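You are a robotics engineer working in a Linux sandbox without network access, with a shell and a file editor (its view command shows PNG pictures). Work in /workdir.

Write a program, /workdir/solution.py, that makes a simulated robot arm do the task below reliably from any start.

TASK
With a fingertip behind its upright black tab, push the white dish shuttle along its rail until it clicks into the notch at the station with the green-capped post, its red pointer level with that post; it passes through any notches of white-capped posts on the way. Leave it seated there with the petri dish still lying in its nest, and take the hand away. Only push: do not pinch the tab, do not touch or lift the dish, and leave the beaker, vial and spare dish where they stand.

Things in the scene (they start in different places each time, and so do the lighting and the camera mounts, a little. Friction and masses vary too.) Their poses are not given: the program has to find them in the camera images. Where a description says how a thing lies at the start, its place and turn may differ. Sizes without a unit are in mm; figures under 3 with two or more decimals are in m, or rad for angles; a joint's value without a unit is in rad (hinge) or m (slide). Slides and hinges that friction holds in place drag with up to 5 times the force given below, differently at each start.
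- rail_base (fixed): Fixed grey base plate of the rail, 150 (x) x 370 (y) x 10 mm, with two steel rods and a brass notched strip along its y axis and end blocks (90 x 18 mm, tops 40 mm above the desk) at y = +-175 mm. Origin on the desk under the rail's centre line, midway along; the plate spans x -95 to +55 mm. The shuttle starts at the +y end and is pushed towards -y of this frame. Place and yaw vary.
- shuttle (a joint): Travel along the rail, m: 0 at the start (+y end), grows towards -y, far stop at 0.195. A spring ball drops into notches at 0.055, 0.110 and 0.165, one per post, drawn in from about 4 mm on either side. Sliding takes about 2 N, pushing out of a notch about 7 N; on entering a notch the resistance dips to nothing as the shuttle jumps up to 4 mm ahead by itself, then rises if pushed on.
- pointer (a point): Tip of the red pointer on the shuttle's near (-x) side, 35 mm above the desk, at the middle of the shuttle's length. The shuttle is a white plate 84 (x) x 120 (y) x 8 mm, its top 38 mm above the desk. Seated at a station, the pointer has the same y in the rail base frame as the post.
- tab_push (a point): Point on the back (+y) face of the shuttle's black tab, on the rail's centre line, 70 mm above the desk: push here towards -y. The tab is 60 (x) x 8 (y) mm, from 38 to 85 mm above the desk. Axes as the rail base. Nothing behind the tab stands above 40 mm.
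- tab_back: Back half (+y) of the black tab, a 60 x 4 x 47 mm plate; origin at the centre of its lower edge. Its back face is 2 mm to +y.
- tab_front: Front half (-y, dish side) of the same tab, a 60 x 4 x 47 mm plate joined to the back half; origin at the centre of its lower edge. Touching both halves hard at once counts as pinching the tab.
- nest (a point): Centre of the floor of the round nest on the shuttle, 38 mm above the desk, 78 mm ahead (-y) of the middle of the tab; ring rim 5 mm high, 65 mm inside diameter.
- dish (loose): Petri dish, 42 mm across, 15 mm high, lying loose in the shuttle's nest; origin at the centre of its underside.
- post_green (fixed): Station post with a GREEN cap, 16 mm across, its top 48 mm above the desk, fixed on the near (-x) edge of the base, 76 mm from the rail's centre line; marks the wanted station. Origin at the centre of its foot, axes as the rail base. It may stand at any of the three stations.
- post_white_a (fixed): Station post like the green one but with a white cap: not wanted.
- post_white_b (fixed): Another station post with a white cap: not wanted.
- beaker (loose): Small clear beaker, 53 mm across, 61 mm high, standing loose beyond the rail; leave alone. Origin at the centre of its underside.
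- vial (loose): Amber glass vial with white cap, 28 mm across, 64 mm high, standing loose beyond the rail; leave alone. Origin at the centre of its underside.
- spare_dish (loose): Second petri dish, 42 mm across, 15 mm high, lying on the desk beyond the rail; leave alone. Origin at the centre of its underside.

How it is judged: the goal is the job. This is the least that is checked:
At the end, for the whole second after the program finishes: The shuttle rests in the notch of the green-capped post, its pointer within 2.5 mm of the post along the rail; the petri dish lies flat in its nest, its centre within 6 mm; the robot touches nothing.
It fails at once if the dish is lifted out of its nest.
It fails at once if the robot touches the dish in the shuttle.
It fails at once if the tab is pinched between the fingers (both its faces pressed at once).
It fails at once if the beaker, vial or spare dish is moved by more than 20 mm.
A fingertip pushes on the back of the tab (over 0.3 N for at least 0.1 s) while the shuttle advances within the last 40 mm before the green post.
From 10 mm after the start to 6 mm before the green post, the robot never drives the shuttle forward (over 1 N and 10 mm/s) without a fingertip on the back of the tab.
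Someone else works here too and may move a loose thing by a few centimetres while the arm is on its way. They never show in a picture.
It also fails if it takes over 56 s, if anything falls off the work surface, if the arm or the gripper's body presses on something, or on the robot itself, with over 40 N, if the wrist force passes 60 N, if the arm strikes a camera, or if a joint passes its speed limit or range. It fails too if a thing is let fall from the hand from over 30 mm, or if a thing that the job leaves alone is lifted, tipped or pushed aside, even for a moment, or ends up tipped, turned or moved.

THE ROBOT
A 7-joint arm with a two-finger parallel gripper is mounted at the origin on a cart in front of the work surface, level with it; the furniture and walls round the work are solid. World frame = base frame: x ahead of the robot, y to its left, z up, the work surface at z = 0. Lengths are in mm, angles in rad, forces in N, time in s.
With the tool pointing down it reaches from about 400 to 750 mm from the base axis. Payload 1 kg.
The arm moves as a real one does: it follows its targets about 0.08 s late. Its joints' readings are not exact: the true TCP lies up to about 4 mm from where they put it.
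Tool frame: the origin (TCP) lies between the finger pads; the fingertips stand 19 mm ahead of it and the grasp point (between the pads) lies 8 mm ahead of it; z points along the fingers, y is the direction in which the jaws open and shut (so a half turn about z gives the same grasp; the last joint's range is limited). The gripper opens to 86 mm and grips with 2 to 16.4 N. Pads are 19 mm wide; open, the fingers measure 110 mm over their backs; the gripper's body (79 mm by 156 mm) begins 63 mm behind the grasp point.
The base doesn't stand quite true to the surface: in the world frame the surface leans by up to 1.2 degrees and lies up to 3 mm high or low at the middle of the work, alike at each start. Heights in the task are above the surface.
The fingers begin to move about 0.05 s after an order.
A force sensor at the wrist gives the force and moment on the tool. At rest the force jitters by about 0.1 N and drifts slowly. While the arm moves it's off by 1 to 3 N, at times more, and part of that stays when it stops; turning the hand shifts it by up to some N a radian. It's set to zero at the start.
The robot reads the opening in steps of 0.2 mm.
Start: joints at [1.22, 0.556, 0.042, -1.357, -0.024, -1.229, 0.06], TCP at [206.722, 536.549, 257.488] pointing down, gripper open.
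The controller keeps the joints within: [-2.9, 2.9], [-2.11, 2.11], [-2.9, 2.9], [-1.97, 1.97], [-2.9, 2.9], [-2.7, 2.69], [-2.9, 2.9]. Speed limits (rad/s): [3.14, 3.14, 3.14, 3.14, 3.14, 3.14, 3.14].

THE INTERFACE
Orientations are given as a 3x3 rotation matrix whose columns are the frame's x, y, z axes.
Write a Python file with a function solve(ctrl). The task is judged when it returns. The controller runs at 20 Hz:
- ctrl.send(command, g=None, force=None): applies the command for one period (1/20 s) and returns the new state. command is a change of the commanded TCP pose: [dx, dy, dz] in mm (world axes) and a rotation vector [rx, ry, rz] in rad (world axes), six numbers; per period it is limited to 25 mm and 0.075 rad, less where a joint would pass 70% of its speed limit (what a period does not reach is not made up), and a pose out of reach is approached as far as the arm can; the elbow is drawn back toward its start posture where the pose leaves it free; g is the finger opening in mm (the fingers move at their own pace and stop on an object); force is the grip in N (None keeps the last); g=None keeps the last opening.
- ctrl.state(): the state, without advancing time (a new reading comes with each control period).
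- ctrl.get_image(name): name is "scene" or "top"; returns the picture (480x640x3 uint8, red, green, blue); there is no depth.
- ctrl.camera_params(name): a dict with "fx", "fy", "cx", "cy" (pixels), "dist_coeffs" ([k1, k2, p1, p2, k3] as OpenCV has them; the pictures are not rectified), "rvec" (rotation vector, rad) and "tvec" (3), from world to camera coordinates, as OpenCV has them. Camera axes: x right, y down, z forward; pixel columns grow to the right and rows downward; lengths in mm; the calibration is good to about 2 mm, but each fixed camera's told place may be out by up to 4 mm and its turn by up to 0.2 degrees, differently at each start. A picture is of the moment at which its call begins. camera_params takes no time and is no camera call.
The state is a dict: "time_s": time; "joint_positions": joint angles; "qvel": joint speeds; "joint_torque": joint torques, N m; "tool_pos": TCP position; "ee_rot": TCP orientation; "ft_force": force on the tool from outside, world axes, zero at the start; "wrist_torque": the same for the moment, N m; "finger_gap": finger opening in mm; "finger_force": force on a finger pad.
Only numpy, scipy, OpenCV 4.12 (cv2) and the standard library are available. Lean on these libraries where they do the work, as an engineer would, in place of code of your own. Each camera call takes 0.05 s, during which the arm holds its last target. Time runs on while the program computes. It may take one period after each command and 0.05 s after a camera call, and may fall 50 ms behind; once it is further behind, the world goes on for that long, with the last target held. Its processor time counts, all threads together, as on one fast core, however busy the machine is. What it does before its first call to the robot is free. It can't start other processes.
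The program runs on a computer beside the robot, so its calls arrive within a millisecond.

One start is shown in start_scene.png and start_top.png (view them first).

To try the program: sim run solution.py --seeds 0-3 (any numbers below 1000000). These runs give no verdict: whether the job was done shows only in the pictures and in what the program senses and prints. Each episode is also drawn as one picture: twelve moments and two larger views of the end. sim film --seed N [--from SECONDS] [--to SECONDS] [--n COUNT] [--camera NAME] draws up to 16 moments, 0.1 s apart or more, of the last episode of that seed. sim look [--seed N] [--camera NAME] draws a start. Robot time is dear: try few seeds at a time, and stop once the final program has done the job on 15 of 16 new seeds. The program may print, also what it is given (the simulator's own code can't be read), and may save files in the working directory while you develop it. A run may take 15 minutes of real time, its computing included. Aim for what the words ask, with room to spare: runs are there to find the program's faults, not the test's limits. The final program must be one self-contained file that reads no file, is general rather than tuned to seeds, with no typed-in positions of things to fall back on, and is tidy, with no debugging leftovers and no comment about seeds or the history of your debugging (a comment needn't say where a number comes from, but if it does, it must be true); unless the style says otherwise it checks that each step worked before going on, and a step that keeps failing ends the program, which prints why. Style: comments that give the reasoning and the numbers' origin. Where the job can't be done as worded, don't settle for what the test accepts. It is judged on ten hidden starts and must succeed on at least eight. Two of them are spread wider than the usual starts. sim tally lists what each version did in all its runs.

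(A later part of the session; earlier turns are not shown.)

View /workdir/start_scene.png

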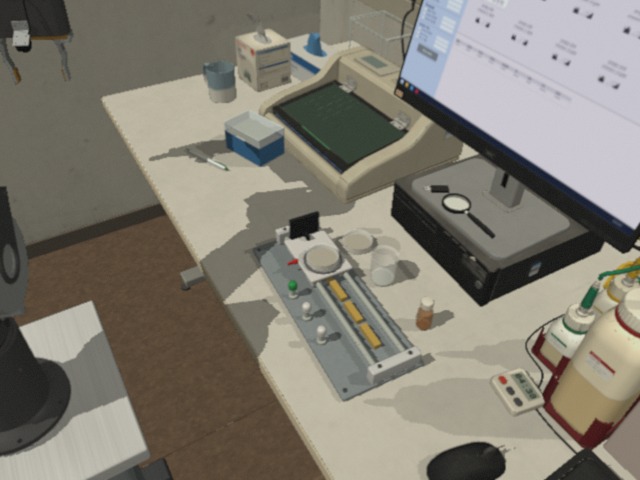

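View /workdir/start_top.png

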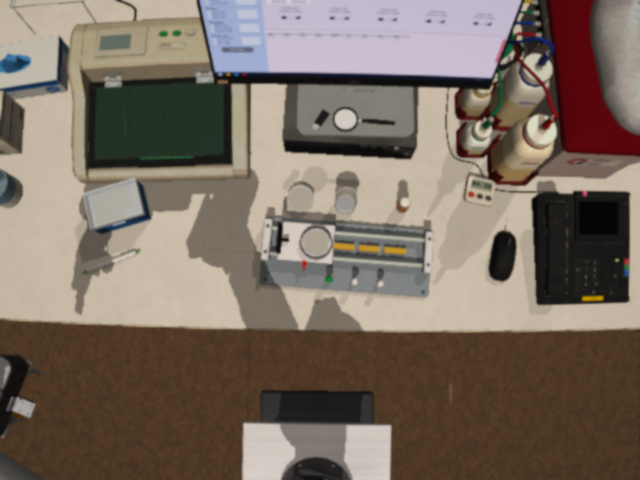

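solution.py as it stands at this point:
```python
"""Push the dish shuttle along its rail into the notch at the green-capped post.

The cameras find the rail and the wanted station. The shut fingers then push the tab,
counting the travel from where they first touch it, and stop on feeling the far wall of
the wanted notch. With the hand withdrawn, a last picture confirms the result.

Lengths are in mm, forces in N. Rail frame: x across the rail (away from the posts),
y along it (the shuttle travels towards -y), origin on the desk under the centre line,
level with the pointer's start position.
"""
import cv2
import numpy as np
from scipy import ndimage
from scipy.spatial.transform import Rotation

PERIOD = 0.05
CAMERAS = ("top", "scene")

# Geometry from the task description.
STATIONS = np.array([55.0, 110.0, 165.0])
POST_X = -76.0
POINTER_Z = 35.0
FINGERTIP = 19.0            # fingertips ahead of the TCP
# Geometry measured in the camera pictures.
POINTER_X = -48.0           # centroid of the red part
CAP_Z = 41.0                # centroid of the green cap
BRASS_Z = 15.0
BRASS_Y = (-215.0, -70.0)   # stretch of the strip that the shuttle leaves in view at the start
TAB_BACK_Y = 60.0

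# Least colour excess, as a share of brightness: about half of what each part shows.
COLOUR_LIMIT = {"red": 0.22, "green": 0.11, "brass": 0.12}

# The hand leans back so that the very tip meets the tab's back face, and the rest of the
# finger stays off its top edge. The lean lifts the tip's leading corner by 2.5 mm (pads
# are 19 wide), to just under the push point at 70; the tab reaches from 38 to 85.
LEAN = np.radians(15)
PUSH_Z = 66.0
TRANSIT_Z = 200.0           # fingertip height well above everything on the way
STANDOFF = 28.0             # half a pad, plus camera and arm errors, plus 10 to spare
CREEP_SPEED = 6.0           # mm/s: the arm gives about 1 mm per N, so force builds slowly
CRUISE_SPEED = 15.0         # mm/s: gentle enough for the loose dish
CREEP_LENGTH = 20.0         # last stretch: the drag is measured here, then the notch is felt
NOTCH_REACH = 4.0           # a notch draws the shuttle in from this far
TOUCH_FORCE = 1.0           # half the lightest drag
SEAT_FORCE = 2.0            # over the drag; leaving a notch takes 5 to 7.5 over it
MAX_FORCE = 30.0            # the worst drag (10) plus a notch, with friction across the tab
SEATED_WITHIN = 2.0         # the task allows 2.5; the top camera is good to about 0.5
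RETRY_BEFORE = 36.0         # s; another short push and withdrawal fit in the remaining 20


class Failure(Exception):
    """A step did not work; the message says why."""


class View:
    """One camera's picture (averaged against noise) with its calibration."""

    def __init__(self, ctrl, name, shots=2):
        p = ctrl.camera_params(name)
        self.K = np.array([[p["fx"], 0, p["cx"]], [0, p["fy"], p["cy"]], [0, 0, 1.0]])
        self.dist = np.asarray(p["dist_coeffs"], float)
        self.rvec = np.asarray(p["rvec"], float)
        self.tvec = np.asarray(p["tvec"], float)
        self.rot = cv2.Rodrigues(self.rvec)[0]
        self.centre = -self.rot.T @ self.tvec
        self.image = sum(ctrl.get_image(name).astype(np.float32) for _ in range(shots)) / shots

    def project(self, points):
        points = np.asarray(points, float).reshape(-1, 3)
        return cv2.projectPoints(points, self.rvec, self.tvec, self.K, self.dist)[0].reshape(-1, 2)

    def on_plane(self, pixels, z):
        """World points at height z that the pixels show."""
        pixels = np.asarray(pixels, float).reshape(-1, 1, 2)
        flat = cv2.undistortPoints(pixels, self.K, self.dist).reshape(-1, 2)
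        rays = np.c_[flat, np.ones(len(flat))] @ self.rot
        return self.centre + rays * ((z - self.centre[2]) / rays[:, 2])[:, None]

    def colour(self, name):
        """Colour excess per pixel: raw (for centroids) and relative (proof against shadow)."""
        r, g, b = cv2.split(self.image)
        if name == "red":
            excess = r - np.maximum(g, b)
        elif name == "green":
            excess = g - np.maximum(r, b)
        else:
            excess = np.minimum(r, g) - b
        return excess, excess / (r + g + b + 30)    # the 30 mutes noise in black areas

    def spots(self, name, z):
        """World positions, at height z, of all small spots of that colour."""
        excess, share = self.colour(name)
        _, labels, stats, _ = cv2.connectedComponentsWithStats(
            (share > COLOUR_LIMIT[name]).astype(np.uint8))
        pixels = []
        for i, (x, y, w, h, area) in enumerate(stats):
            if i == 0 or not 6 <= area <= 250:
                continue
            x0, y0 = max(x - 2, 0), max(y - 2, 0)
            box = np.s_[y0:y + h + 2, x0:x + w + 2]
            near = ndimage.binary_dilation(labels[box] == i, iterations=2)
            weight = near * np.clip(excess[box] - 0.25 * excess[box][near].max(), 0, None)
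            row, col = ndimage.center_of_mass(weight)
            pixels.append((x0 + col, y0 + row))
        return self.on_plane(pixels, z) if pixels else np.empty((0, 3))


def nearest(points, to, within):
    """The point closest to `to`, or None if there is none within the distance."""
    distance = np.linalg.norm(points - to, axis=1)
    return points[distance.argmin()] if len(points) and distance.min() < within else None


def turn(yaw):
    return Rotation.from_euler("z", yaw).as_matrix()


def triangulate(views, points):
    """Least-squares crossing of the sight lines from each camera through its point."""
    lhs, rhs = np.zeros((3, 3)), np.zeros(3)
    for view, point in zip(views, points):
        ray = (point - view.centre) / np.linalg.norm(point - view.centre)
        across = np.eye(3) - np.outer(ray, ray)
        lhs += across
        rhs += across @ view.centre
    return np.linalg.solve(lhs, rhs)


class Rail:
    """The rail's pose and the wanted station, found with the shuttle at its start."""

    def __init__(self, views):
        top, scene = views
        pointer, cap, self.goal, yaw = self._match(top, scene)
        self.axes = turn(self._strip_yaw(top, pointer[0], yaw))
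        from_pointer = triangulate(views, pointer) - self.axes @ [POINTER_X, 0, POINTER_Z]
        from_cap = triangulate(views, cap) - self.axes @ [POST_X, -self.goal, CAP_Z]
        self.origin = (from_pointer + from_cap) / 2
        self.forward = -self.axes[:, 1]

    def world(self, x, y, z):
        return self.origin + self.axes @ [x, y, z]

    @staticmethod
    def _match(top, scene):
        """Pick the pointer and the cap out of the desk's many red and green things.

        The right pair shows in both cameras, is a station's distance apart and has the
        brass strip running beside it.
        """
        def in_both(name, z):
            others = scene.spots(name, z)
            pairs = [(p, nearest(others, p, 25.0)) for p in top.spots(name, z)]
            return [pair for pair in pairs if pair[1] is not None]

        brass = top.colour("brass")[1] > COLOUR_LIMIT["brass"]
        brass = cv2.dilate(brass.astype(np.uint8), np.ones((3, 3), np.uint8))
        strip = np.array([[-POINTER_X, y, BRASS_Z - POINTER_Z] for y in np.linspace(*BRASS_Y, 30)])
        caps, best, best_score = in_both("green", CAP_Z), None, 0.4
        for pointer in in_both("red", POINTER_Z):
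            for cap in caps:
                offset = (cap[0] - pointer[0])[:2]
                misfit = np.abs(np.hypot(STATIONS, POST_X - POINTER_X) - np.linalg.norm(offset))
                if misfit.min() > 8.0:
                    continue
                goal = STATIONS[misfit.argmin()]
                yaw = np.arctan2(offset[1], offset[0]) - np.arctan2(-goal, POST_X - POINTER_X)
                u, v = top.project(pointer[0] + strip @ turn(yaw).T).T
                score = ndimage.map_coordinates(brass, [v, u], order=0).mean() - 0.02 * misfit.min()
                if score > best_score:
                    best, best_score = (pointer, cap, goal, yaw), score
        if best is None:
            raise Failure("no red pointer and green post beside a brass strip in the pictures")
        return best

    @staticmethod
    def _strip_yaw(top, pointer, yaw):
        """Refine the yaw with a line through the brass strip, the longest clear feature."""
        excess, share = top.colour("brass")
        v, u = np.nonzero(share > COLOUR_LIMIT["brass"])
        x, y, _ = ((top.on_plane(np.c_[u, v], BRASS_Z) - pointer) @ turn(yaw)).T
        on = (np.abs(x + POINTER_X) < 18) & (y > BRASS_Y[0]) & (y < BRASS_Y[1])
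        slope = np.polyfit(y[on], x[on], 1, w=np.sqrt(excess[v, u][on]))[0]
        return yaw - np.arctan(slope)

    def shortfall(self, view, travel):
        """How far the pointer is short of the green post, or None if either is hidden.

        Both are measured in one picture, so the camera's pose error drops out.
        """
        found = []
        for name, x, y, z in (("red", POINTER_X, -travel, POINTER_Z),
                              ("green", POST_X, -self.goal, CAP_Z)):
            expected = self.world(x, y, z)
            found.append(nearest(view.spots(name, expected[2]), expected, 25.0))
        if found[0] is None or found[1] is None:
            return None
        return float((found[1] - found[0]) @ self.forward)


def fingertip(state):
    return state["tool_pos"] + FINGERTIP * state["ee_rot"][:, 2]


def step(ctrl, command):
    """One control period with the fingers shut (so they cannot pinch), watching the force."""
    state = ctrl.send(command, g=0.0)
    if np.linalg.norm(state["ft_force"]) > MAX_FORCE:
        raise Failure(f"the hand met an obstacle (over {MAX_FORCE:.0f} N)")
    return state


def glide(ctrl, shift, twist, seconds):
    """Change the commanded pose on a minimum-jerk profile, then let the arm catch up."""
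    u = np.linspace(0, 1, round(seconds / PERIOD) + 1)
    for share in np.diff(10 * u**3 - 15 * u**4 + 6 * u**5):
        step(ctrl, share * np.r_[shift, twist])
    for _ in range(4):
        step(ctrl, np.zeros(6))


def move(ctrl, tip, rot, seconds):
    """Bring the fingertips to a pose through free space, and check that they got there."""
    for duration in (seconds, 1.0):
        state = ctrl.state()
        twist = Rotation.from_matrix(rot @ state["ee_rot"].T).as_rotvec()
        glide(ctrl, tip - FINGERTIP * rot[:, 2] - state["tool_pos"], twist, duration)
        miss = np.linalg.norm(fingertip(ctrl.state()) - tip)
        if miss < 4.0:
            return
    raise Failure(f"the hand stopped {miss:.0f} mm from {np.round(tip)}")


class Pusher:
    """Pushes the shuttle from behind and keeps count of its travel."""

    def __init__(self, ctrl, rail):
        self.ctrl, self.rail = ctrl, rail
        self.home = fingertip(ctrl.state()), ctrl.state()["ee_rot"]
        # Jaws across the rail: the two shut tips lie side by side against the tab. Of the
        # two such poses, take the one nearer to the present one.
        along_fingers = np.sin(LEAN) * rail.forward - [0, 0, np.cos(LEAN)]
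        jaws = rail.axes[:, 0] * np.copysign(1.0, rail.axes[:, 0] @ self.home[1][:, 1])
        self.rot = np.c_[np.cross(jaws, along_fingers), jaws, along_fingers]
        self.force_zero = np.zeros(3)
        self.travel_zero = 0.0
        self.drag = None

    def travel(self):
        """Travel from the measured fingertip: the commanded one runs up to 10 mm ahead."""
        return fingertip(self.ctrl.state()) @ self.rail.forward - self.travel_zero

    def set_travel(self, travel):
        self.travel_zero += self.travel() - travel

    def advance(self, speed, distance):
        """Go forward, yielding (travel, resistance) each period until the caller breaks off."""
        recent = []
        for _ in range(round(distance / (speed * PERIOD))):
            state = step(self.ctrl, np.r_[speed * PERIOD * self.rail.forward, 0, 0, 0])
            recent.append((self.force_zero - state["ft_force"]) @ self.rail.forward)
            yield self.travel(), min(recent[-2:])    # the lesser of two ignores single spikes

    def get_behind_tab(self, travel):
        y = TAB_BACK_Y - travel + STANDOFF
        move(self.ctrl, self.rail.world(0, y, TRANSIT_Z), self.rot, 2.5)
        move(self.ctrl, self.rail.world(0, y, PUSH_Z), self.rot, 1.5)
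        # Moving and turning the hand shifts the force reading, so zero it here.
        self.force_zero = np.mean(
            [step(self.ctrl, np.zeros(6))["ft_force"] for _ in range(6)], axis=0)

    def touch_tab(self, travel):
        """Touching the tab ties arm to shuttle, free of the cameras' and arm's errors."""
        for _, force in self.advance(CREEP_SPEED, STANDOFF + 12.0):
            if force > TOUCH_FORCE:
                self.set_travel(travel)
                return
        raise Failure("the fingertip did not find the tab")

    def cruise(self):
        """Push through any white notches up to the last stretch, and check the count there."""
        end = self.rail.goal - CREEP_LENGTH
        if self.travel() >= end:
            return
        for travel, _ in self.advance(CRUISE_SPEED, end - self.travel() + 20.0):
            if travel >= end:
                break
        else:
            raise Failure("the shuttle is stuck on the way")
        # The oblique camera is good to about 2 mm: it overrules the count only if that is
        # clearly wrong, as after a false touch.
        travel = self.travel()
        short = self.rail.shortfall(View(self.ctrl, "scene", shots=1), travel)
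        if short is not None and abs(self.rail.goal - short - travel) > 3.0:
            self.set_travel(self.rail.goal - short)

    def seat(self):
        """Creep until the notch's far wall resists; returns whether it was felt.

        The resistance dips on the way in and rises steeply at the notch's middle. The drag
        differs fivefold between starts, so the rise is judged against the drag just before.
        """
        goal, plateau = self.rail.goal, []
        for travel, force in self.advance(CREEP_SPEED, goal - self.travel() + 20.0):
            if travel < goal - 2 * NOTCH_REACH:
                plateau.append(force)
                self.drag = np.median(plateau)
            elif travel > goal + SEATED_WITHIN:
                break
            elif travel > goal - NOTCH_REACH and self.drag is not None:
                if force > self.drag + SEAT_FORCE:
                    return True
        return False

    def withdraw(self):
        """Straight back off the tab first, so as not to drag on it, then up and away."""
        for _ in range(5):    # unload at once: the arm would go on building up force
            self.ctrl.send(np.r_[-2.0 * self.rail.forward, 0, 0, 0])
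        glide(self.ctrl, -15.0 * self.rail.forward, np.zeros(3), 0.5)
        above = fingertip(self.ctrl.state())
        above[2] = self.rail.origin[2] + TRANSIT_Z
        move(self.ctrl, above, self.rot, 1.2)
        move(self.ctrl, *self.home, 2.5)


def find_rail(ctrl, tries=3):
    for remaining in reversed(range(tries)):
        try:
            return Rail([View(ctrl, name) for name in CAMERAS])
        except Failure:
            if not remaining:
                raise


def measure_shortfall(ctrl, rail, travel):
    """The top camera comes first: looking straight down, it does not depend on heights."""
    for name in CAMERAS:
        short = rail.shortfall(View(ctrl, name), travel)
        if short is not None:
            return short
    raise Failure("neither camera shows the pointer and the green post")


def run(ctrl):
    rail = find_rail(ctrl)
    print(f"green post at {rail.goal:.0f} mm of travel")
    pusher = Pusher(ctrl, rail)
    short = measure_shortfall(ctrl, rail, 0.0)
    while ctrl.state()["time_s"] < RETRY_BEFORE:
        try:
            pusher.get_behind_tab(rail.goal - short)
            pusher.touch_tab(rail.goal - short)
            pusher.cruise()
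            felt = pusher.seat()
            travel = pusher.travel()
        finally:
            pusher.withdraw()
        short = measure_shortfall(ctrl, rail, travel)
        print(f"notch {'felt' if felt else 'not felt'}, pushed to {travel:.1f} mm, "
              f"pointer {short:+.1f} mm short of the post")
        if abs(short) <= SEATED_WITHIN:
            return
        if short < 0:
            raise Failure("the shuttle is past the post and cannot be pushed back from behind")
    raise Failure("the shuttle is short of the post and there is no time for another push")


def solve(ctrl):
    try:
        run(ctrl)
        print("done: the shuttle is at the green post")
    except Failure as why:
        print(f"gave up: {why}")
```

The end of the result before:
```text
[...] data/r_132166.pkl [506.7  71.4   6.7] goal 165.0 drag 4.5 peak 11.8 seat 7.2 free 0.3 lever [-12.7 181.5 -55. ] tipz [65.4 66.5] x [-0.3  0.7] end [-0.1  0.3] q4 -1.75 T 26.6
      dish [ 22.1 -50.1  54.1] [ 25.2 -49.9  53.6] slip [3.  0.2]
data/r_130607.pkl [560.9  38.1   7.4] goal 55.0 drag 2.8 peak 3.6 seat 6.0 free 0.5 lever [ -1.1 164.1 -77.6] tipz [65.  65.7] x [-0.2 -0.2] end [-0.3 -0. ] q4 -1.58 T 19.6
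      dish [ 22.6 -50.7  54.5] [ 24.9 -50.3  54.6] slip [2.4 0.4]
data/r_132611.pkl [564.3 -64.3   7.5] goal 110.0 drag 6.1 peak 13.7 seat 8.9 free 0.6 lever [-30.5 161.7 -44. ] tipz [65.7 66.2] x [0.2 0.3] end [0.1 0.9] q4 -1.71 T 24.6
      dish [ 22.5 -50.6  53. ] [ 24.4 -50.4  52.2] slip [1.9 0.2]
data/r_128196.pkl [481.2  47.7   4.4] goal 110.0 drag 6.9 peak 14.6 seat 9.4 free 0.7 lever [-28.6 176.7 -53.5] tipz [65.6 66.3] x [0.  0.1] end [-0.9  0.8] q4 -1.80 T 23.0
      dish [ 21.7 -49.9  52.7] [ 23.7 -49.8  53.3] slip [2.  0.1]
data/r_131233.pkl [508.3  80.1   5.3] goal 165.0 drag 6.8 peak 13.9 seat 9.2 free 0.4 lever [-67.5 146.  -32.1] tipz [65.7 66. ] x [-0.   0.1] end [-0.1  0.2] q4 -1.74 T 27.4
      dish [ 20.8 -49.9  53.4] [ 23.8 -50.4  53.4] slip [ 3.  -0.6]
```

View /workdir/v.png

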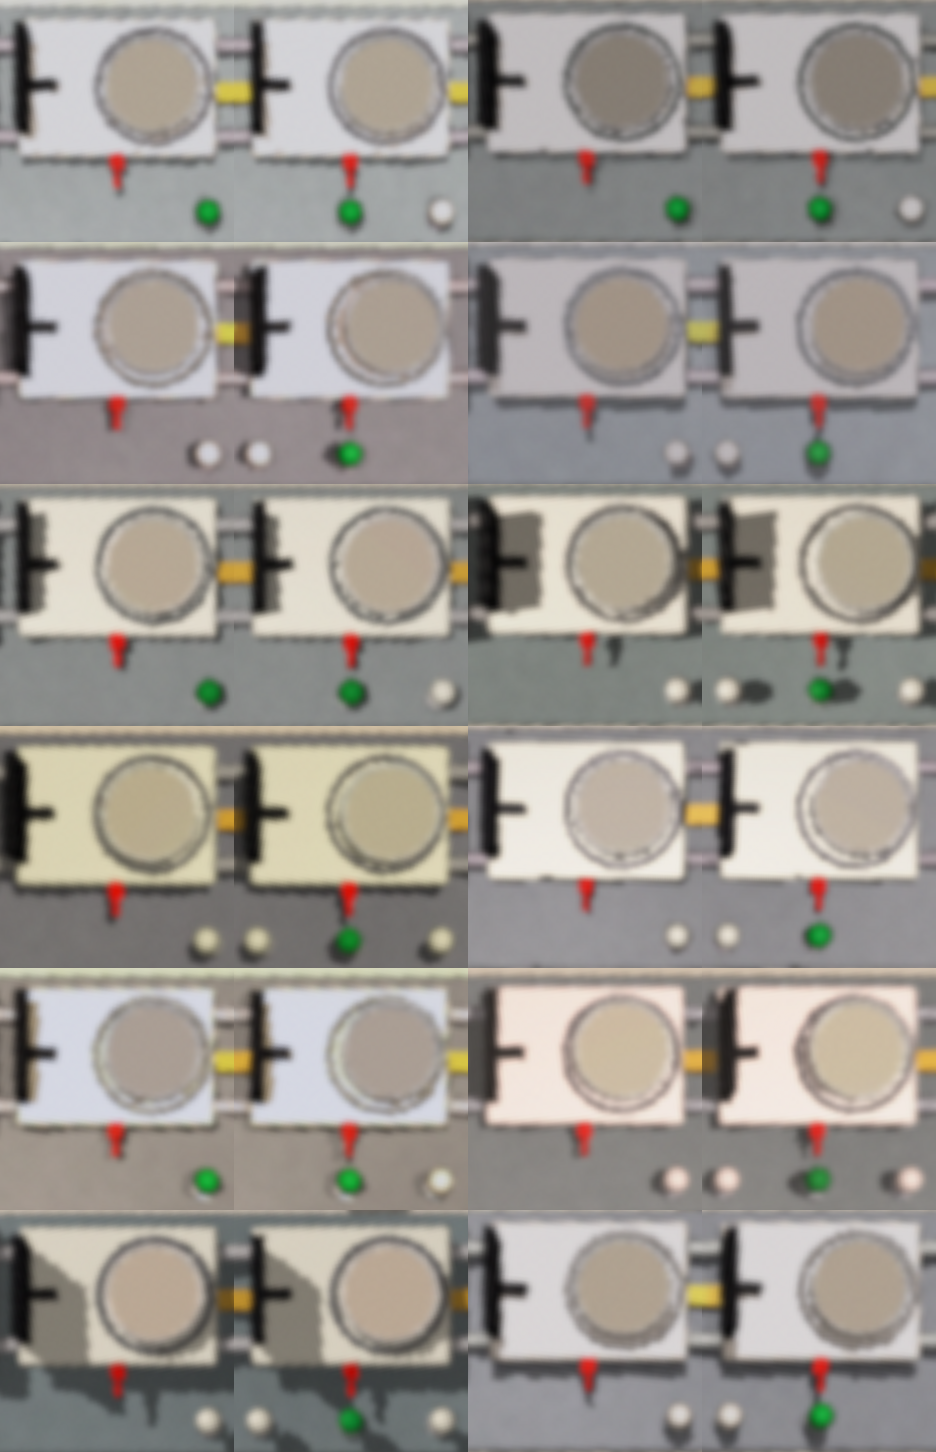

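```bash
cd /workdir; cat solution.py > exp2.py; cat >> exp2.py <<'E'

import pickle
def solve(ctrl):
    rail=find_rail(ctrl);p=Pusher(ctrl,rail);I=[]
    def snap():
        I.append((p.travel(),[ctrl.get_image('scene') for _ in range(2)]))
    p.get_behind_tab(0);p.touch_tab(0);snap()
    for end in (44,53,70,99,108,125,154,163,175):
        for tr,f in p.advance(15 if end-p.travel()>12 else 6,80):
            if tr>=end: break
        snap()
    tops=[]
    for tr,f in p.advance(15,40):
        if tr>185: break
    p.withdraw();I.append((I[-1][0]+11,[ctrl.get_image('scene') for _ in range(2)]))
    pickle.dump((I,ctrl.get_image('top'),{n:ctrl.camera_params(n) for n in CAMERAS},rail.origin,rail.axes),open('/workdir/data/s_%d.pkl'%rail.origin[1],'wb'))
E
sim run exp2.py --seeds 1-2 | grep -v drawn
cat > an2.py <<'E'
import pickle,glob
from solution import *
np.set_printoptions(precision=1,suppress=True,linewidth=190)
class F:
    def __init__(s,P,ims): s.P=P;s.ims=ims
    def camera_params(s,n): return s.P[n]
    def get_image(s,n): return s.ims
T=[]
for f in sorted(glob.glob('data/s_*')):
    I,top,P,o,ax=pickle.load(open(f,'rb'));row=[]
    for name,tr,im in [('scene',t,np.mean(i,0)) for t,i in I]+[('top',I[-1][0],top)]:
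        v=View(F(P,im),name)
        pt=nearest(v.spots('red',o[2]+35),o+ax@[-48,-tr,35],25);l=(pt-o)@ax
        gy,gx=np.meshgrid(np.arange(22,-66,-.35),np.arange(44,-44,-.35))
        pts=o+np.c_[gx.ravel()+l[0]+48,gy.ravel()+l[1],np.full(gx.size,42)]@ax.T
        uv=v.project(pts).reshape(*gx.shape,2).astype(np.float32)
        r=cv2.remap(v.image,uv,None,cv2.INTER_CUBIC);r=(r*220/np.percentile(r,97)).clip(0,255).astype(np.uint8)
        cv2.putText(r,'%.0f'%tr,(5,20),0,.7,(255,0,0),2);row.append(r)
    T+= [np.hstack(row[:6]),np.hstack(row[6:])]
cv2.imwrite('v.png',np.vstack(T)[...,::-1])
E
python3 an2.py
```

View /workdir/v.png

```text
seed 1: ran (32.75 s)
  peaks (forces smoothed over 0.04 s; joint_speed as a share of its limit): {'wrist_N': 13.81, 'joint_speed': 0.32}
seed 2: ran (31.9 s)
  peaks (forces smoothed over 0.04 s; joint_speed as a share of its limit): {'wrist_N': 11.62, 'joint_speed': 0.31}
2 run
```

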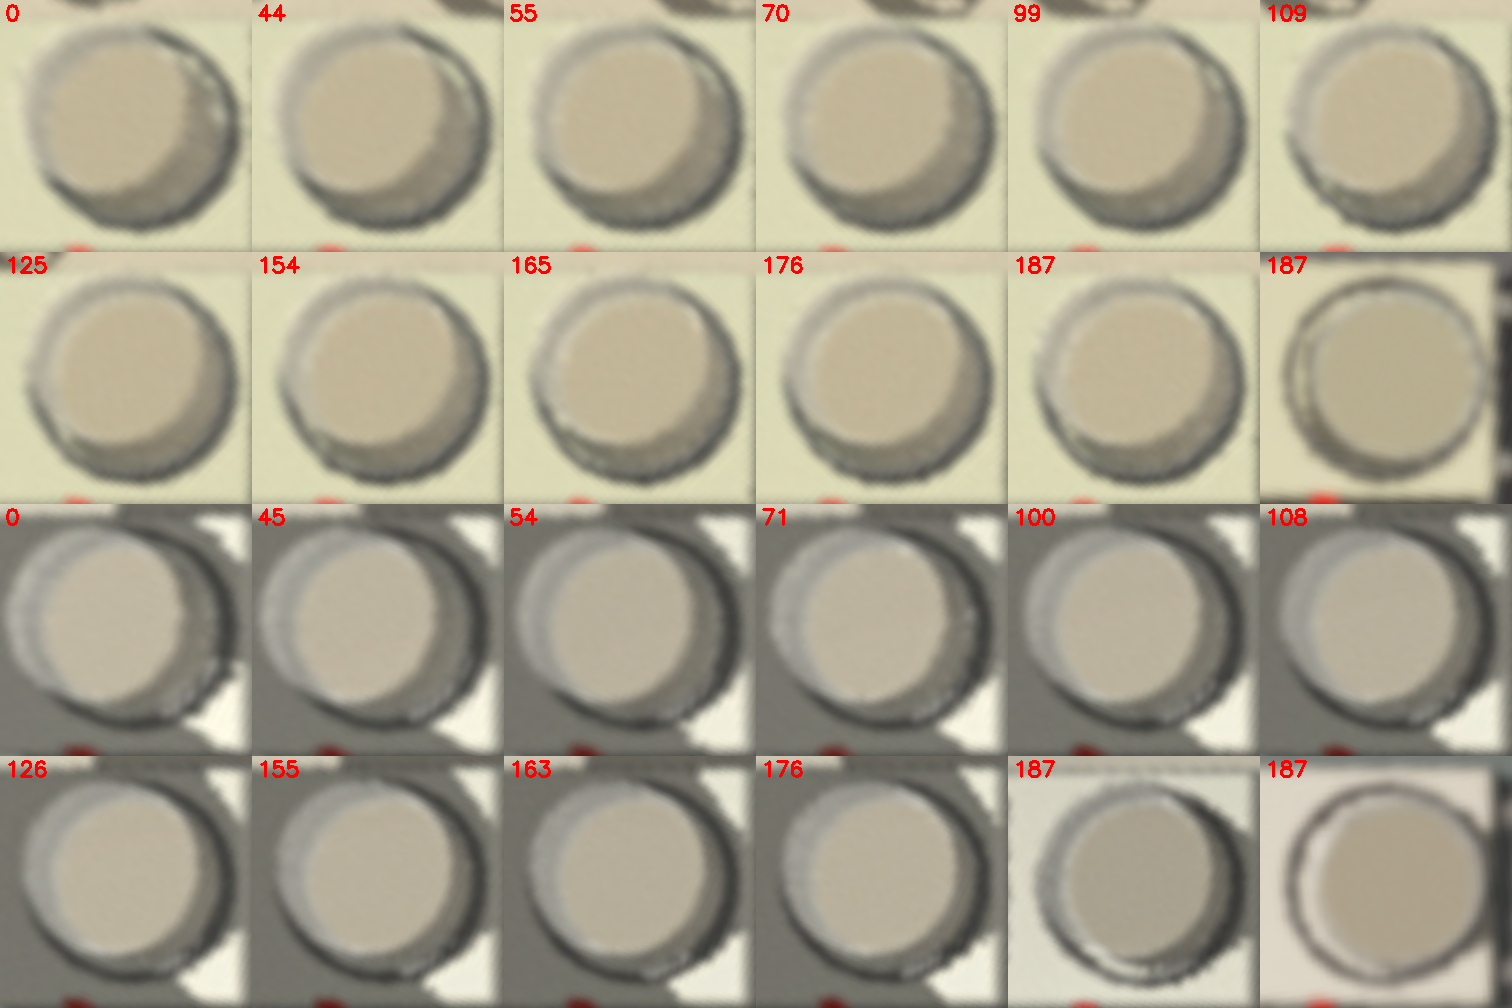

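```bash
cd /workdir; cat > an3.py <<'E'
import pickle,glob,sys,os
from solution import *
from scipy.optimize import least_squares
np.set_printoptions(precision=1,suppress=True,linewidth=190)
class F:
    def __init__(s,P,ims): s.P=P;s.ims=ims
    def camera_params(s,n): return s.P[n]
    def get_image(s,n): return s.ims
def dish(P,im,o,ax,tr,z=47.5):
    v=View(F(P,im),'top');pt=nearest(v.spots('red',o[2]+35),o+ax@[-48,-tr,35],25);l=(pt-o)@ax
    gy,gx=np.meshgrid(np.arange(-45,45,.3),np.arange(-45,45,.3))
    pts=o+np.c_[gx.ravel()+l[0]+48,-gy.ravel()+l[1]-22,np.full(gx.size,z)]@ax.T
    r=cv2.remap(v.image,v.project(pts).reshape(*gx.shape,2).astype(np.float32),None,cv2.INTER_CUBIC)
    c0=np.median(r[np.hypot(gx,gy)<12],0);m=(np.linalg.norm(r-c0,axis=2)<10)&(np.hypot(gx,gy)<35)
    m=cv2.morphologyEx(m.astype(np.uint8),cv2.MORPH_OPEN,cv2.getStructuringElement(cv2.MORPH_ELLIPSE,(121,121)))>0
    return np.array([gy[m].mean(),gx[m].mean(),.6*np.sqrt(m.sum()/np.pi)])
for f in sorted(glob.glob('data/s_*')):
    I,top,P,o,ax=pickle.load(open(f,'rb'));print(f,dish(P,top,o,ax,187))
for f in sorted(glob.glob('data/r_*'),key=os.path.getmtime)[-int(sys.argv[1]):]:
    L,I,P=pickle.load(open(f,'rb'))
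    first={n:[i[2] for i in I if i[0]==n][0] for n in CAMERAS};last=[i[2] for i in I if i[0]=='top'][-1]
    r=Rail([View(F(P,first[n]),n) for n in CAMERAS])
    a,b=dish(P,first['top'],r.origin,r.axes,0),dish(P,last,r.origin,r.axes,r.goal);print(f,int(r.origin[1]),r.goal,a,b,(b-a)[:2])
E
python3 an3.py 12
```

```text
data/s_209.pkl [ 2.4 -0.6 52.8]
data/s_95.pkl [ 4.7 -1.4 52.4]
data/r_128675.pkl -3 55.0 [-1.3 -0.9 51.8] [-0.4 -1.2 52.1] [ 1.  -0.3]
data/r_129694.pkl 132 55.0 [ 0.5 -0.7 52. ] [ 0.8 -0.6 51.7] [0.4 0.2]
data/r_131761.pkl 40 165.0 [-0.1  0.7 52.1] [ 2.7 -0.3 51.6] [ 2.8 -1. ]
data/r_132416.pkl 130 165.0 [-0.4 -0.3 52.9] [ 2.  -0.5 53. ] [ 2.4 -0.2]
data/r_129372.pkl -35 55.0 [-0.6 -0.6 50.8] [ 0.5 -0.9 52.2] [ 1.1 -0.3]
data/r_132243.pkl 95 110.0 [ 0.2 -0.7 50.9] [ 4.9 -1.  51.7] [ 4.7 -0.3]
data/r_130401.pkl 209 110.0 [-0.6 -0.5 52.4] [ 3.5 -0.4 52.8] [4.1 0.1]
data/r_132166.pkl 71 165.0 [ 0.3  0.9 52.2] [ 2.2  0.6 52. ] [ 1.9 -0.3]
data/r_130607.pkl 38 55.0 [-0.2  0.7 52.7] [ 2.1  0.3 52.3] [ 2.3 -0.3]
data/r_132611.pkl -64 110.0 [ 0.1  0.6 51.2] [ 0.8  0.4 50.9] [ 0.7 -0.2]
data/r_128196.pkl 47 110.0 [ 0.2  0.4 51.5] [ 0.8  0.6 51.7] [0.6 0.1]
data/r_131233.pkl 80 165.0 [-0.9  0.  52. ] [ 0.4  0.7 52.2] [1.2 0.7]
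```

```bash
cd /workdir; rm data/s_*; cat solution.py > exp3.py; cat >> exp3.py <<'E'

import pickle
def solve(ctrl):
    rail=find_rail(ctrl);p=Pusher(ctrl,rail)
    p.get_behind_tab(0);p.touch_tab(0)
    for tr,f in p.advance(15,200):
        if tr>=174: break
    for tr,f in p.advance(100,25): pass
    print(p.travel())
    p.withdraw()
    pickle.dump(([],ctrl.get_image('top'),{n:ctrl.camera_params(n) for n in CAMERAS},rail.origin,rail.axes),open('/workdir/data/s_%d.pkl'%rail.origin[1],'wb'))
E
sim run exp3.py --seeds 2 | grep -v drawn; sim run exp3.py --seeds 8 | grep -v drawn; python3 an3.py 1; sim film --seed 9 --from 4 --to 24 --n 9
```

```text
seed 2: ran (27.3 s)
  peaks (forces smoothed over 0.04 s; joint_speed as a share of its limit): {'wrist_N': 12.7, 'joint_speed': 0.32}
  printed:
    194.26282816065248
1 run
seed 8: ran (27.65 s)
  peaks (forces smoothed over 0.04 s; joint_speed as a share of its limit): {'wrist_N': 12.91, 'joint_speed': 0.39}
  printed:
    193.741661179269
1 run
data/s_38.pkl [ 2.6  0.4 51.1]
data/s_95.pkl [ 4.8 -1.3 52.3]
data/r_131233.pkl 80 165.0 [-0.9  0.  52. ] [ 0.4  0.7 52.2] [1.2 0.7]
picture: /workdir/pics/part_0_9.png
```

```bash
cd /workdir; cat > st.py <<'E'
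import pickle,glob
from solution import *
class F:
    def __init__(s,P,ims): s.P=P;s.ims=ims
    def camera_params(s,n): return s.P[n]
    def get_image(s,n): return s.ims[n]
S=[]
for f in sorted(glob.glob('data/r_*')):
    L,I,P=pickle.load(open(f,'rb'));S.append((P,{n:[i[2] for i in I if i[0]==n][0] for n in CAMERAS}))
for name,g,h in (('dark',[.45]*3,0),('bright',[1.5]*3,0),('warm',[1.15,1,.8],0),('cold',[.83,1,1.2],0),('green',[.88,1.1,.88],0),('magenta',[1.1,.88,1.1],0),('haze',[.8]*3,35)):
    bad=wrong=0;e=[]
    for P,im in S:
        r0=find_rail(F(P,im));c=F(P,{n:(im[n]*np.array(g)+h).clip(0,255).astype(np.uint8) for n in im})
        try:
            r=find_rail(c); wrong+=r.goal!=r0.goal or np.linalg.norm(r.origin-r0.origin)>3 or abs(r.axes-r0.axes).max()>.02; e.append(measure_shortfall(c,r,0)-r.goal)
        except Failure: bad+=1
    print(name,'notfound',bad,'wrong',wrong,'of',len(S),np.round(np.abs(e).max(),1) if e else None)
E
python3 st.py
```

View /workdir/pics/part_0_9.png

```text
dark notfound 0 wrong 0 of 12 0.8
bright notfound 0 wrong 0 of 12 0.7
warm notfound 0 wrong 0 of 12 0.7
cold notfound 1 wrong 0 of 12 0.6
green notfound 0 wrong 0 of 12 1.1
magenta notfound 2 wrong 0 of 12 0.5
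haze notfound 0 wrong 0 of 12 0.8
```

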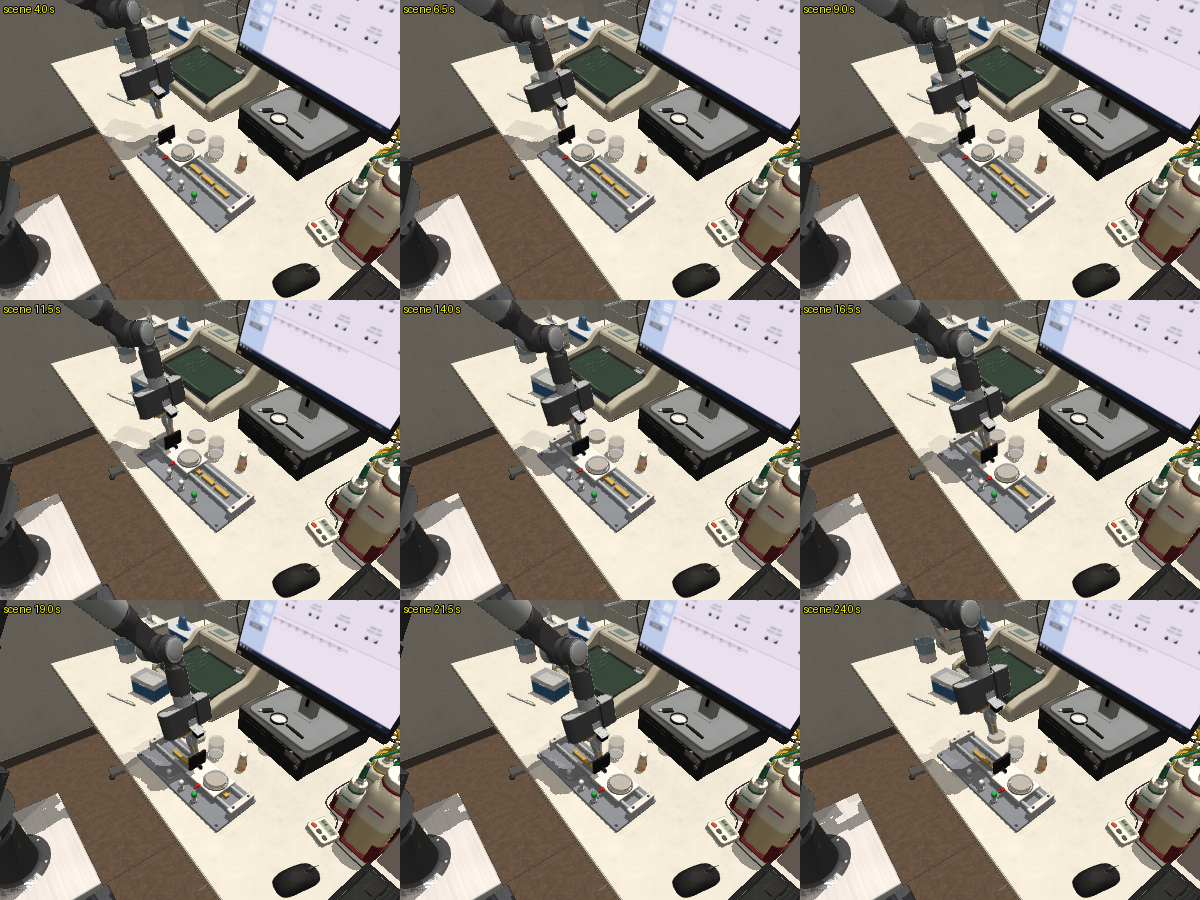

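```bash
cd /workdir; python3 - <<'E'
s=open('solution.py').read()
def rep(a,b):
    global s
    assert s.count(a)==1,a
    s=s.replace(a,b)
rep('''        self.image = sum(ctrl.get_image(name).astype(np.float32) for _ in range(shots)) / shots
''','''        image = sum(ctrl.get_image(name).astype(np.float32) for _ in range(shots)) / shots
        # The brighter half of the picture is mostly pale desk: making it a fixed grey takes
        # out the lighting's tint and strength.
        sample = image[::8, ::8].reshape(-1, 3)
        brightness = sample.sum(axis=1)
        pale = np.median(sample[brightness >= np.median(brightness)], axis=0)
        self.image = image * (180 / np.maximum(pale, 1))
''')
rep('''(averaged against noise)''','''(averaged against noise, white-balanced)''')
rep('# Geometry measured in the camera pictures.','# Geometry estimated from the camera pictures.')
rep('''about half of what each part shows.
COLOUR_LIMIT = {"red": 0.22, "green": 0.11, "brass": 0.12}''','''well under what each part shows.
COLOUR_LIMIT = {"red": 0.20, "green": 0.11, "brass": 0.09}''')
rep('good to about 0.5','good to about 1')
open('solution.py','w').write(s)
E
python3 st.py
python3 - <<'E'
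exec(open('/workdir/st.py').read().split('for name,g,h')[0])
np.set_printoptions(precision=2,suppress=True,linewidth=150)
for P,im in S:
    c=F(P,im);V=[View(c,n) for n in CAMERAS];r=Rail(V);o=[]
    for v in V:
        for k,p in(('red',r.world(-48,0,35)),('green',r.world(-76,-r.goal,41)),('brass',r.world(0,-140,15)),('brass',r.world(-60,-200,10))):
            u,w=v.project(p)[0].astype(int);o.append(v.colour(k)[1][w-4:w+5,u-4:u+5].max())
    print(np.array(o),np.array([r.shortfall(v,0)-r.goal for v in V]),np.degrees(np.arctan2(r.axes[1,0],r.axes[0,0])).round(1))
E
cat solution.py > exp4.py; cat >> exp4.py <<'E'

_seat=Pusher.seat;_n=[0]
def seat(self):
    _n[0]+=1
    if _n[0]>1: return _seat(self)
    for tr,f in self.advance(6,12): self.drag=f
    return False
Pusher.seat=seat
E
sim run exp4.py --seeds 9 | grep -v drawn
```

```text
dark notfound 0 wrong 0 of 12 0.7
bright notfound 0 wrong 0 of 12 0.7
warm notfound 0 wrong 0 of 12 0.8
cold notfound 0 wrong 0 of 12 0.8
green notfound 0 wrong 0 of 12 0.8
magenta notfound 0 wrong 0 of 12 0.7
haze notfound 2 wrong 0 of 12 0.8
[ 0.67  0.36  0.24 -0.06  0.46  0.22  0.14 -0.04] [-0.66  0.25] -10.9
[ 0.52  0.39  0.23 -0.01  0.39  0.18  0.15 -0.02] [-0.39 -0.62] -9.7
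[ 0.64  0.37  0.22 -0.04  0.34  0.16  0.13 -0.03] [-0.32 -0.99] -11.2
[ 0.52  0.38  0.21 -0.04  0.41  0.2   0.16 -0.02] [ 0.02 -1.17] -6.1
[ 0.7   0.39  0.23 -0.06  0.5   0.23  0.16 -0.04] [0.18 1.53] 10.3
[ 0.53  0.38  0.23 -0.01  0.38  0.19  0.15 -0.  ] [-0.18 -0.57] 6.6
[ 0.54  0.37  0.2  -0.05  0.5   0.23  0.16 -0.03] [-0.26  0.58] 6.3
[ 0.53  0.38  0.22 -0.02  0.52  0.25  0.17 -0.01] [-0.24 -0.71] -4.9
[ 0.54  0.37  0.18 -0.04  0.52  0.23  0.16 -0.02] [-0.46 -1.38] 2.0
[ 0.56  0.35  0.24 -0.04  0.42  0.22  0.14 -0.04] [-0.33 -0.41] -9.4
[ 0.4   0.27  0.18 -0.03  0.45  0.2   0.15 -0.03] [-0.76 -1.37] -2.7
[ 0.45  0.26  0.2  -0.04  0.33  0.16  0.14 -0.03] [0.02 0.7 ] -8.1
seed 9: ran (42.7 s)
  peaks (forces smoothed over 0.04 s; joint_speed as a share of its limit): {'wrist_N': 17.7, 'joint_speed': 0.36}
  printed:
    green post at 165 mm of travel
    notch not felt, pushed to 158.0 mm, pointer +6.5 mm short of the post
    notch felt, pushed to 165.4 mm, pointer -0.1 mm short of the post
    done: the shuttle is at the green post
1 run
```

```bash
cd /workdir; sed -i 's/"green": 0.11/"green": 0.08/' solution.py; python3 st.py; sim run solution.py --seeds 1000-1007
```

```text
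dark notfound 0 wrong 0 of 12 0.7
bright notfound 0 wrong 0 of 12 0.7
warm notfound 0 wrong 0 of 12 0.8
cold notfound 0 wrong 0 of 12 0.8
green notfound 0 wrong 0 of 12 0.8
magenta notfound 0 wrong 0 of 12 0.7
haze notfound 0 wrong 0 of 12 0.8
seed 1000: ran (29.65 s)
  peaks (forces smoothed over 0.04 s; joint_speed as a share of its limit): {'wrist_N': 17.11, 'joint_speed': 0.37}
  printed:
    green post at 165 mm of travel
    notch felt, pushed to 164.2 mm, pointer -0.0 mm short of the post
    done: the shuttle is at the green post
seed 1001: ran (27.3 s)
  peaks (forces smoothed over 0.04 s; joint_speed as a share of its limit): {'wrist_N': 12.95, 'joint_speed': 0.38}
  printed:
    green post at 165 mm of travel
    notch felt, pushed to 165.6 mm, pointer -0.3 mm short of the post
    done: the shuttle is at the green post
seed 1002: ran (20.85 s)
  peaks (forces smoothed over 0.04 s; joint_speed as a share of its limit): {'wrist_N': 9.76, 'joint_speed': 0.34}
  printed:
    green post at 55 mm of travel
    notch felt, pushed to 55.5 mm, pointer -0.7 mm short of the post
    done: the shuttle is at the green post
seed 1003: ran (28.8 s)
  peaks (forces smoothed over 0.04 s; joint_speed as a share of its limit): {'wrist_N': 12.56, 'joint_speed': 0.38}
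  printed:
    green post at 165 mm of travel
    notch felt, pushed to 165.4 mm, pointer -0.2 mm short of the post
    done: the shuttle is at the green post
seed 1004: ran (28.9 s)
  peaks (forces smoothed over 0.04 s; joint_speed as a share of its limit): {'wrist_N': 17.49, 'joint_speed': 0.37}
  printed:
    green post at 165 mm of travel
    notch felt, pushed to 166.5 mm, pointer -0.2 mm short of the post
    done: the shuttle is at the green post
seed 1005: ran (20.3 s)
  peaks (forces smoothed over 0.04 s; joint_speed as a share of its limit): {'wrist_N': 12.14, 'joint_speed': 0.28}
  printed:
    green post at 55 mm of travel
    notch felt, pushed to 55.4 mm, pointer +0.1 mm short of the post
    done: the shuttle is at the green post
seed 1006: ran (21.5 s)
  peaks (forces smoothed over 0.04 s; joint_speed as a share of its limit): {'wrist_N': 6.92, 'joint_speed': 0.27}
  printed:
    green post at 55 mm of travel
    notch felt, pushed to 55.3 mm, pointer +0.0 mm short of the post
    done: the shuttle is at the green post
seed 1007: ran (24.3 s)
  peaks (forces smoothed over 0.04 s; joint_speed as a share of its limit): {'wrist_N': 16.05, 'joint_speed': 0.27}
  printed:
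    green post at 110 mm of travel
    notch felt, pushed to 109.9 mm, pointer +0.1 mm short of the post
    done: the shuttle is at the green post
seed 1000 drawn, picture: /workdir/pics/film_36_1000.png
seed 1001 drawn, picture: /workdir/pics/film_36_1001.png
seed 1002 drawn, picture: /workdir/pics/film_36_1002.png
seed 1003 drawn, picture: /workdir/pics/film_36_1003.png
seed 1004 drawn, picture: /workdir/pics/film_36_1004.png
seed 1005 drawn, picture: /workdir/pics/film_36_1005.png
seed 1006 drawn, picture: /workdir/pics/film_36_1006.png
seed 1007 drawn, picture: /workdir/pics/film_36_1007.png
8 run
```

```bash
cd /workdir; sim run solution.py --seeds 1008-1015 | grep -v drawn; python3 - <<'E'
import cv2,glob,numpy as np
T=[]
for s in range(1000,1016):
    im=cv2.imread(glob.glob(f'/workdir/pics/film_*_{s}.png')[0])[675+130:675+320,170:460]
    im=cv2.resize(im,None,fx=1.6,fy=1.6,interpolation=cv2.INTER_CUBIC);cv2.putText(im,str(s),(5,295),0,.6,(255,255,255),2);T.append(im)
cv2.imwrite('/workdir/v.png',np.vstack([np.hstack(T[i:i+4]) for i in range(0,16,4)]))
E
sim tally
```

View /workdir/v.png

```text
seed 1008: ran (28.25 s)
  peaks (forces smoothed over 0.04 s; joint_speed as a share of its limit): {'wrist_N': 14.71, 'joint_speed': 0.35}
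  printed:
    green post at 165 mm of travel
    notch felt, pushed to 165.0 mm, pointer -0.2 mm short of the post
    done: the shuttle is at the green post
seed 1009: ran (20.85 s)
  peaks (forces smoothed over 0.04 s; joint_speed as a share of its limit): {'wrist_N': 8.15, 'joint_speed': 0.26}
  printed:
    green post at 55 mm of travel
    notch felt, pushed to 55.6 mm, pointer +0.0 mm short of the post
    done: the shuttle is at the green post
seed 1010: ran (21.1 s)
  peaks (forces smoothed over 0.04 s; joint_speed as a share of its limit): {'wrist_N': 9.67, 'joint_speed': 0.31}
  printed:
    green post at 55 mm of travel
    notch felt, pushed to 55.0 mm, pointer +0.0 mm short of the post
    done: the shuttle is at the green post
seed 1011: ran (29.8 s)
  peaks (forces smoothed over 0.04 s; joint_speed as a share of its limit): {'wrist_N': 12.16, 'joint_speed': 0.36}
  printed:
    green post at 165 mm of travel
    notch felt, pushed to 165.4 mm, pointer -0.2 mm short of the post
    done: the shuttle is at the green post
seed 1012: ran (21.15 s)
  peaks (forces smoothed over 0.04 s; joint_speed as a share of its limit): {'wrist_N': 10.59, 'joint_speed': 0.35}
  printed:
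    green post at 55 mm of travel
    notch felt, pushed to 55.2 mm, pointer -0.5 mm short of the post
    done: the shuttle is at the green post
seed 1013: ran (29.4 s)
  peaks (forces smoothed over 0.04 s; joint_speed as a share of its limit): {'wrist_N': 11.64, 'joint_speed': 0.36}
  printed:
    green post at 165 mm of travel
    notch felt, pushed to 163.9 mm, pointer +0.1 mm short of the post
    done: the shuttle is at the green post
seed 1014: ran (21.05 s)
  peaks (forces smoothed over 0.04 s; joint_speed as a share of its limit): {'wrist_N': 10.81, 'joint_speed': 0.36}
  printed:
    green post at 55 mm of travel
    notch felt, pushed to 55.0 mm, pointer -0.0 mm short of the post
    done: the shuttle is at the green post
seed 1015: ran (30.0 s)
  peaks (forces smoothed over 0.04 s; joint_speed as a share of its limit): {'wrist_N': 15.29, 'joint_speed': 0.35}
  printed:
    green post at 165 mm of travel
    notch felt, pushed to 164.0 mm, pointer -0.0 mm short of the post
    done: the shuttle is at the green post
8 run
version 1, probe.py: 8 runs, on seeds 0-7; peak wrist force 0 N, highest fall 0 mm, largest shift of a thing to be left alone 0 mm
version 2, exp1.py: 3 runs, on seeds 1-3; peak wrist force 14 N, highest fall 0 mm, largest shift of a thing to be left alone 0 mm
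version 3, dev.py: 12 runs, on seeds 0-11; peak wrist force 18 N, highest fall 0 mm, largest shift of a thing to be left alone 0 mm
version 4, exp2.py: 2 runs, on seeds 1-2; peak wrist force 14 N, highest fall 0 mm, largest shift of a thing to be left alone 0 mm
version 5, exp3.py: 2 runs, on seeds 2,8; peak wrist force 13 N, highest fall 0 mm, largest shift of a thing to be left alone 0 mm
version 6, exp4.py: 1 runs, on seeds 9; peak wrist force 18 N, highest fall 0 mm, largest shift of a thing to be left alone 0 mm
version 7, solution.py as it stands: 16 runs, on seeds 1000-1015; peak wrist force 18 N, highest fall 0 mm, largest shift of a thing to be left alone 0 mm
```

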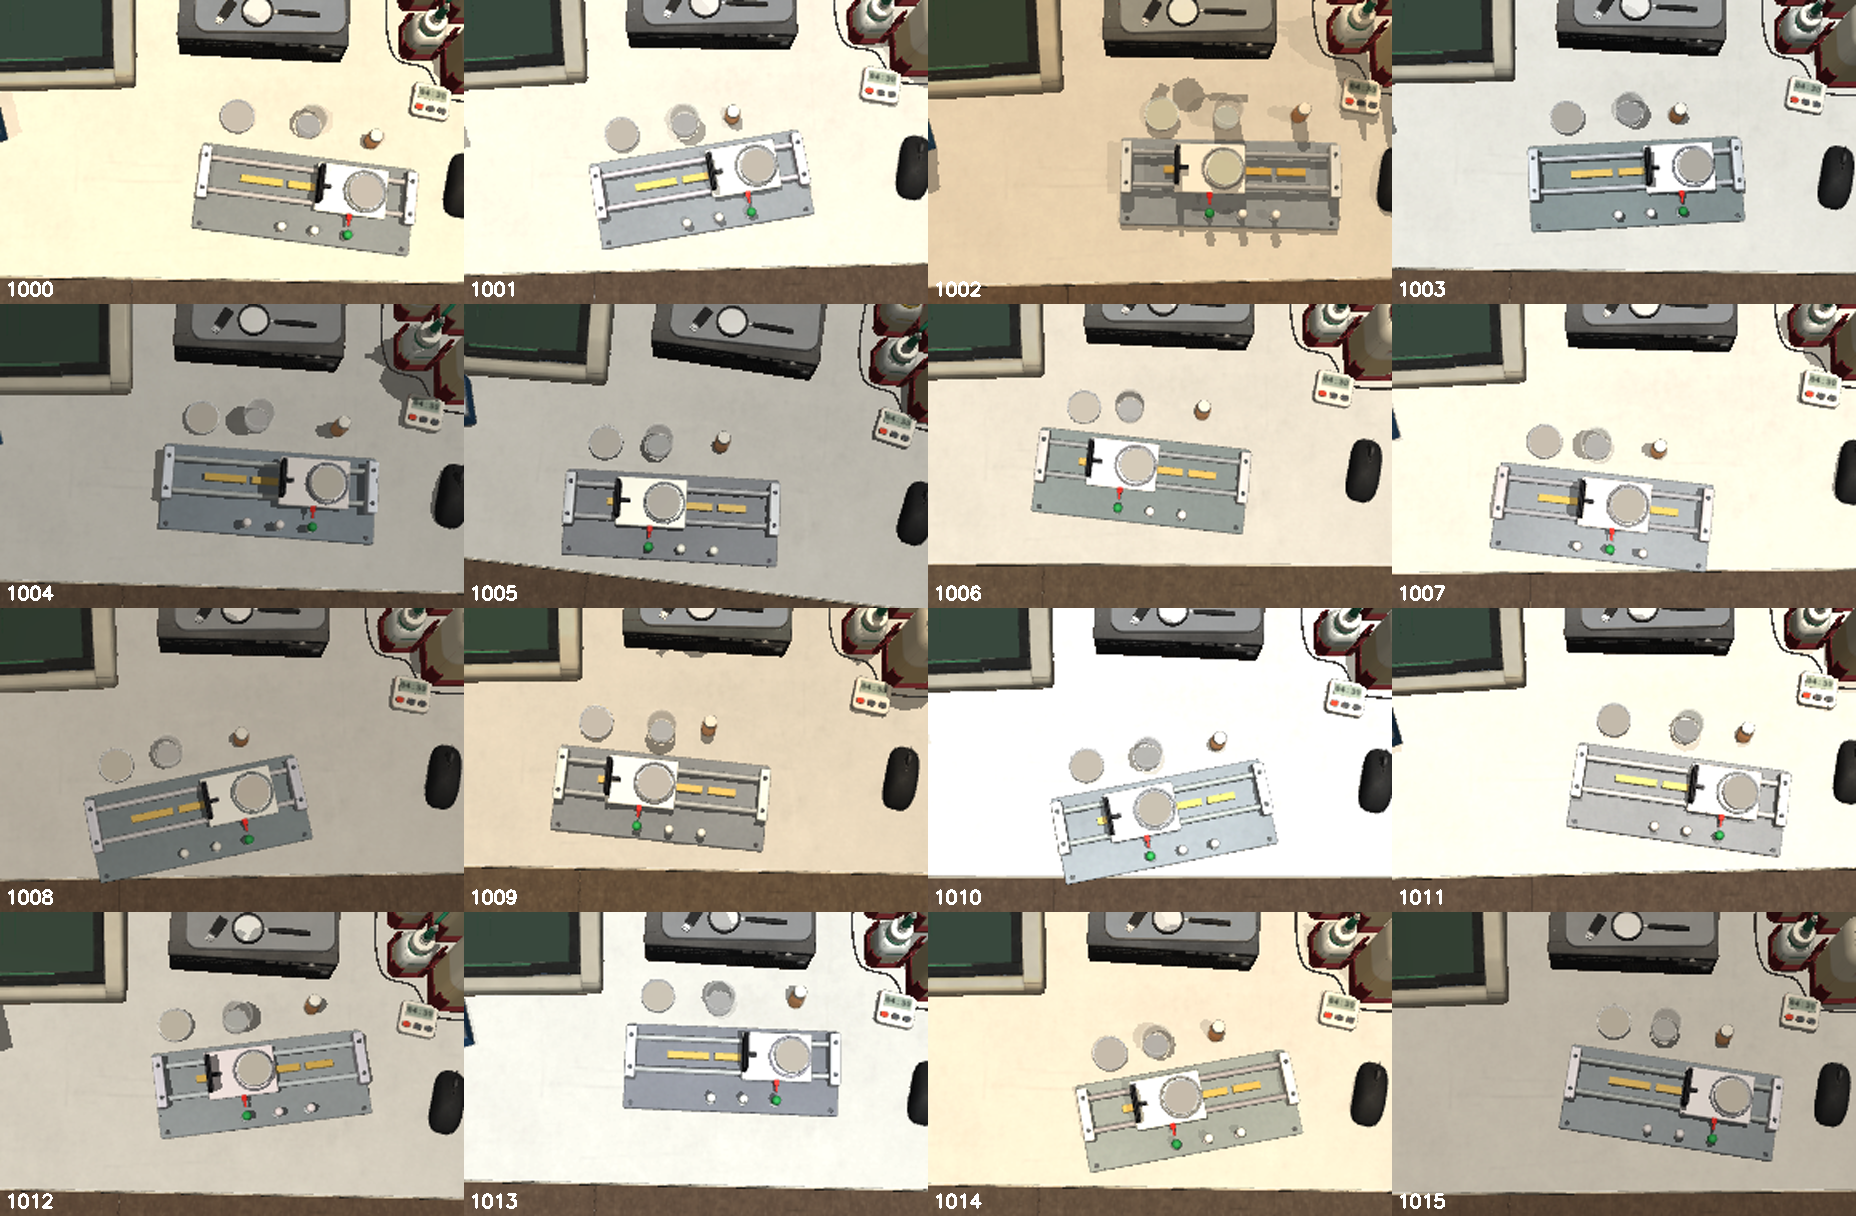

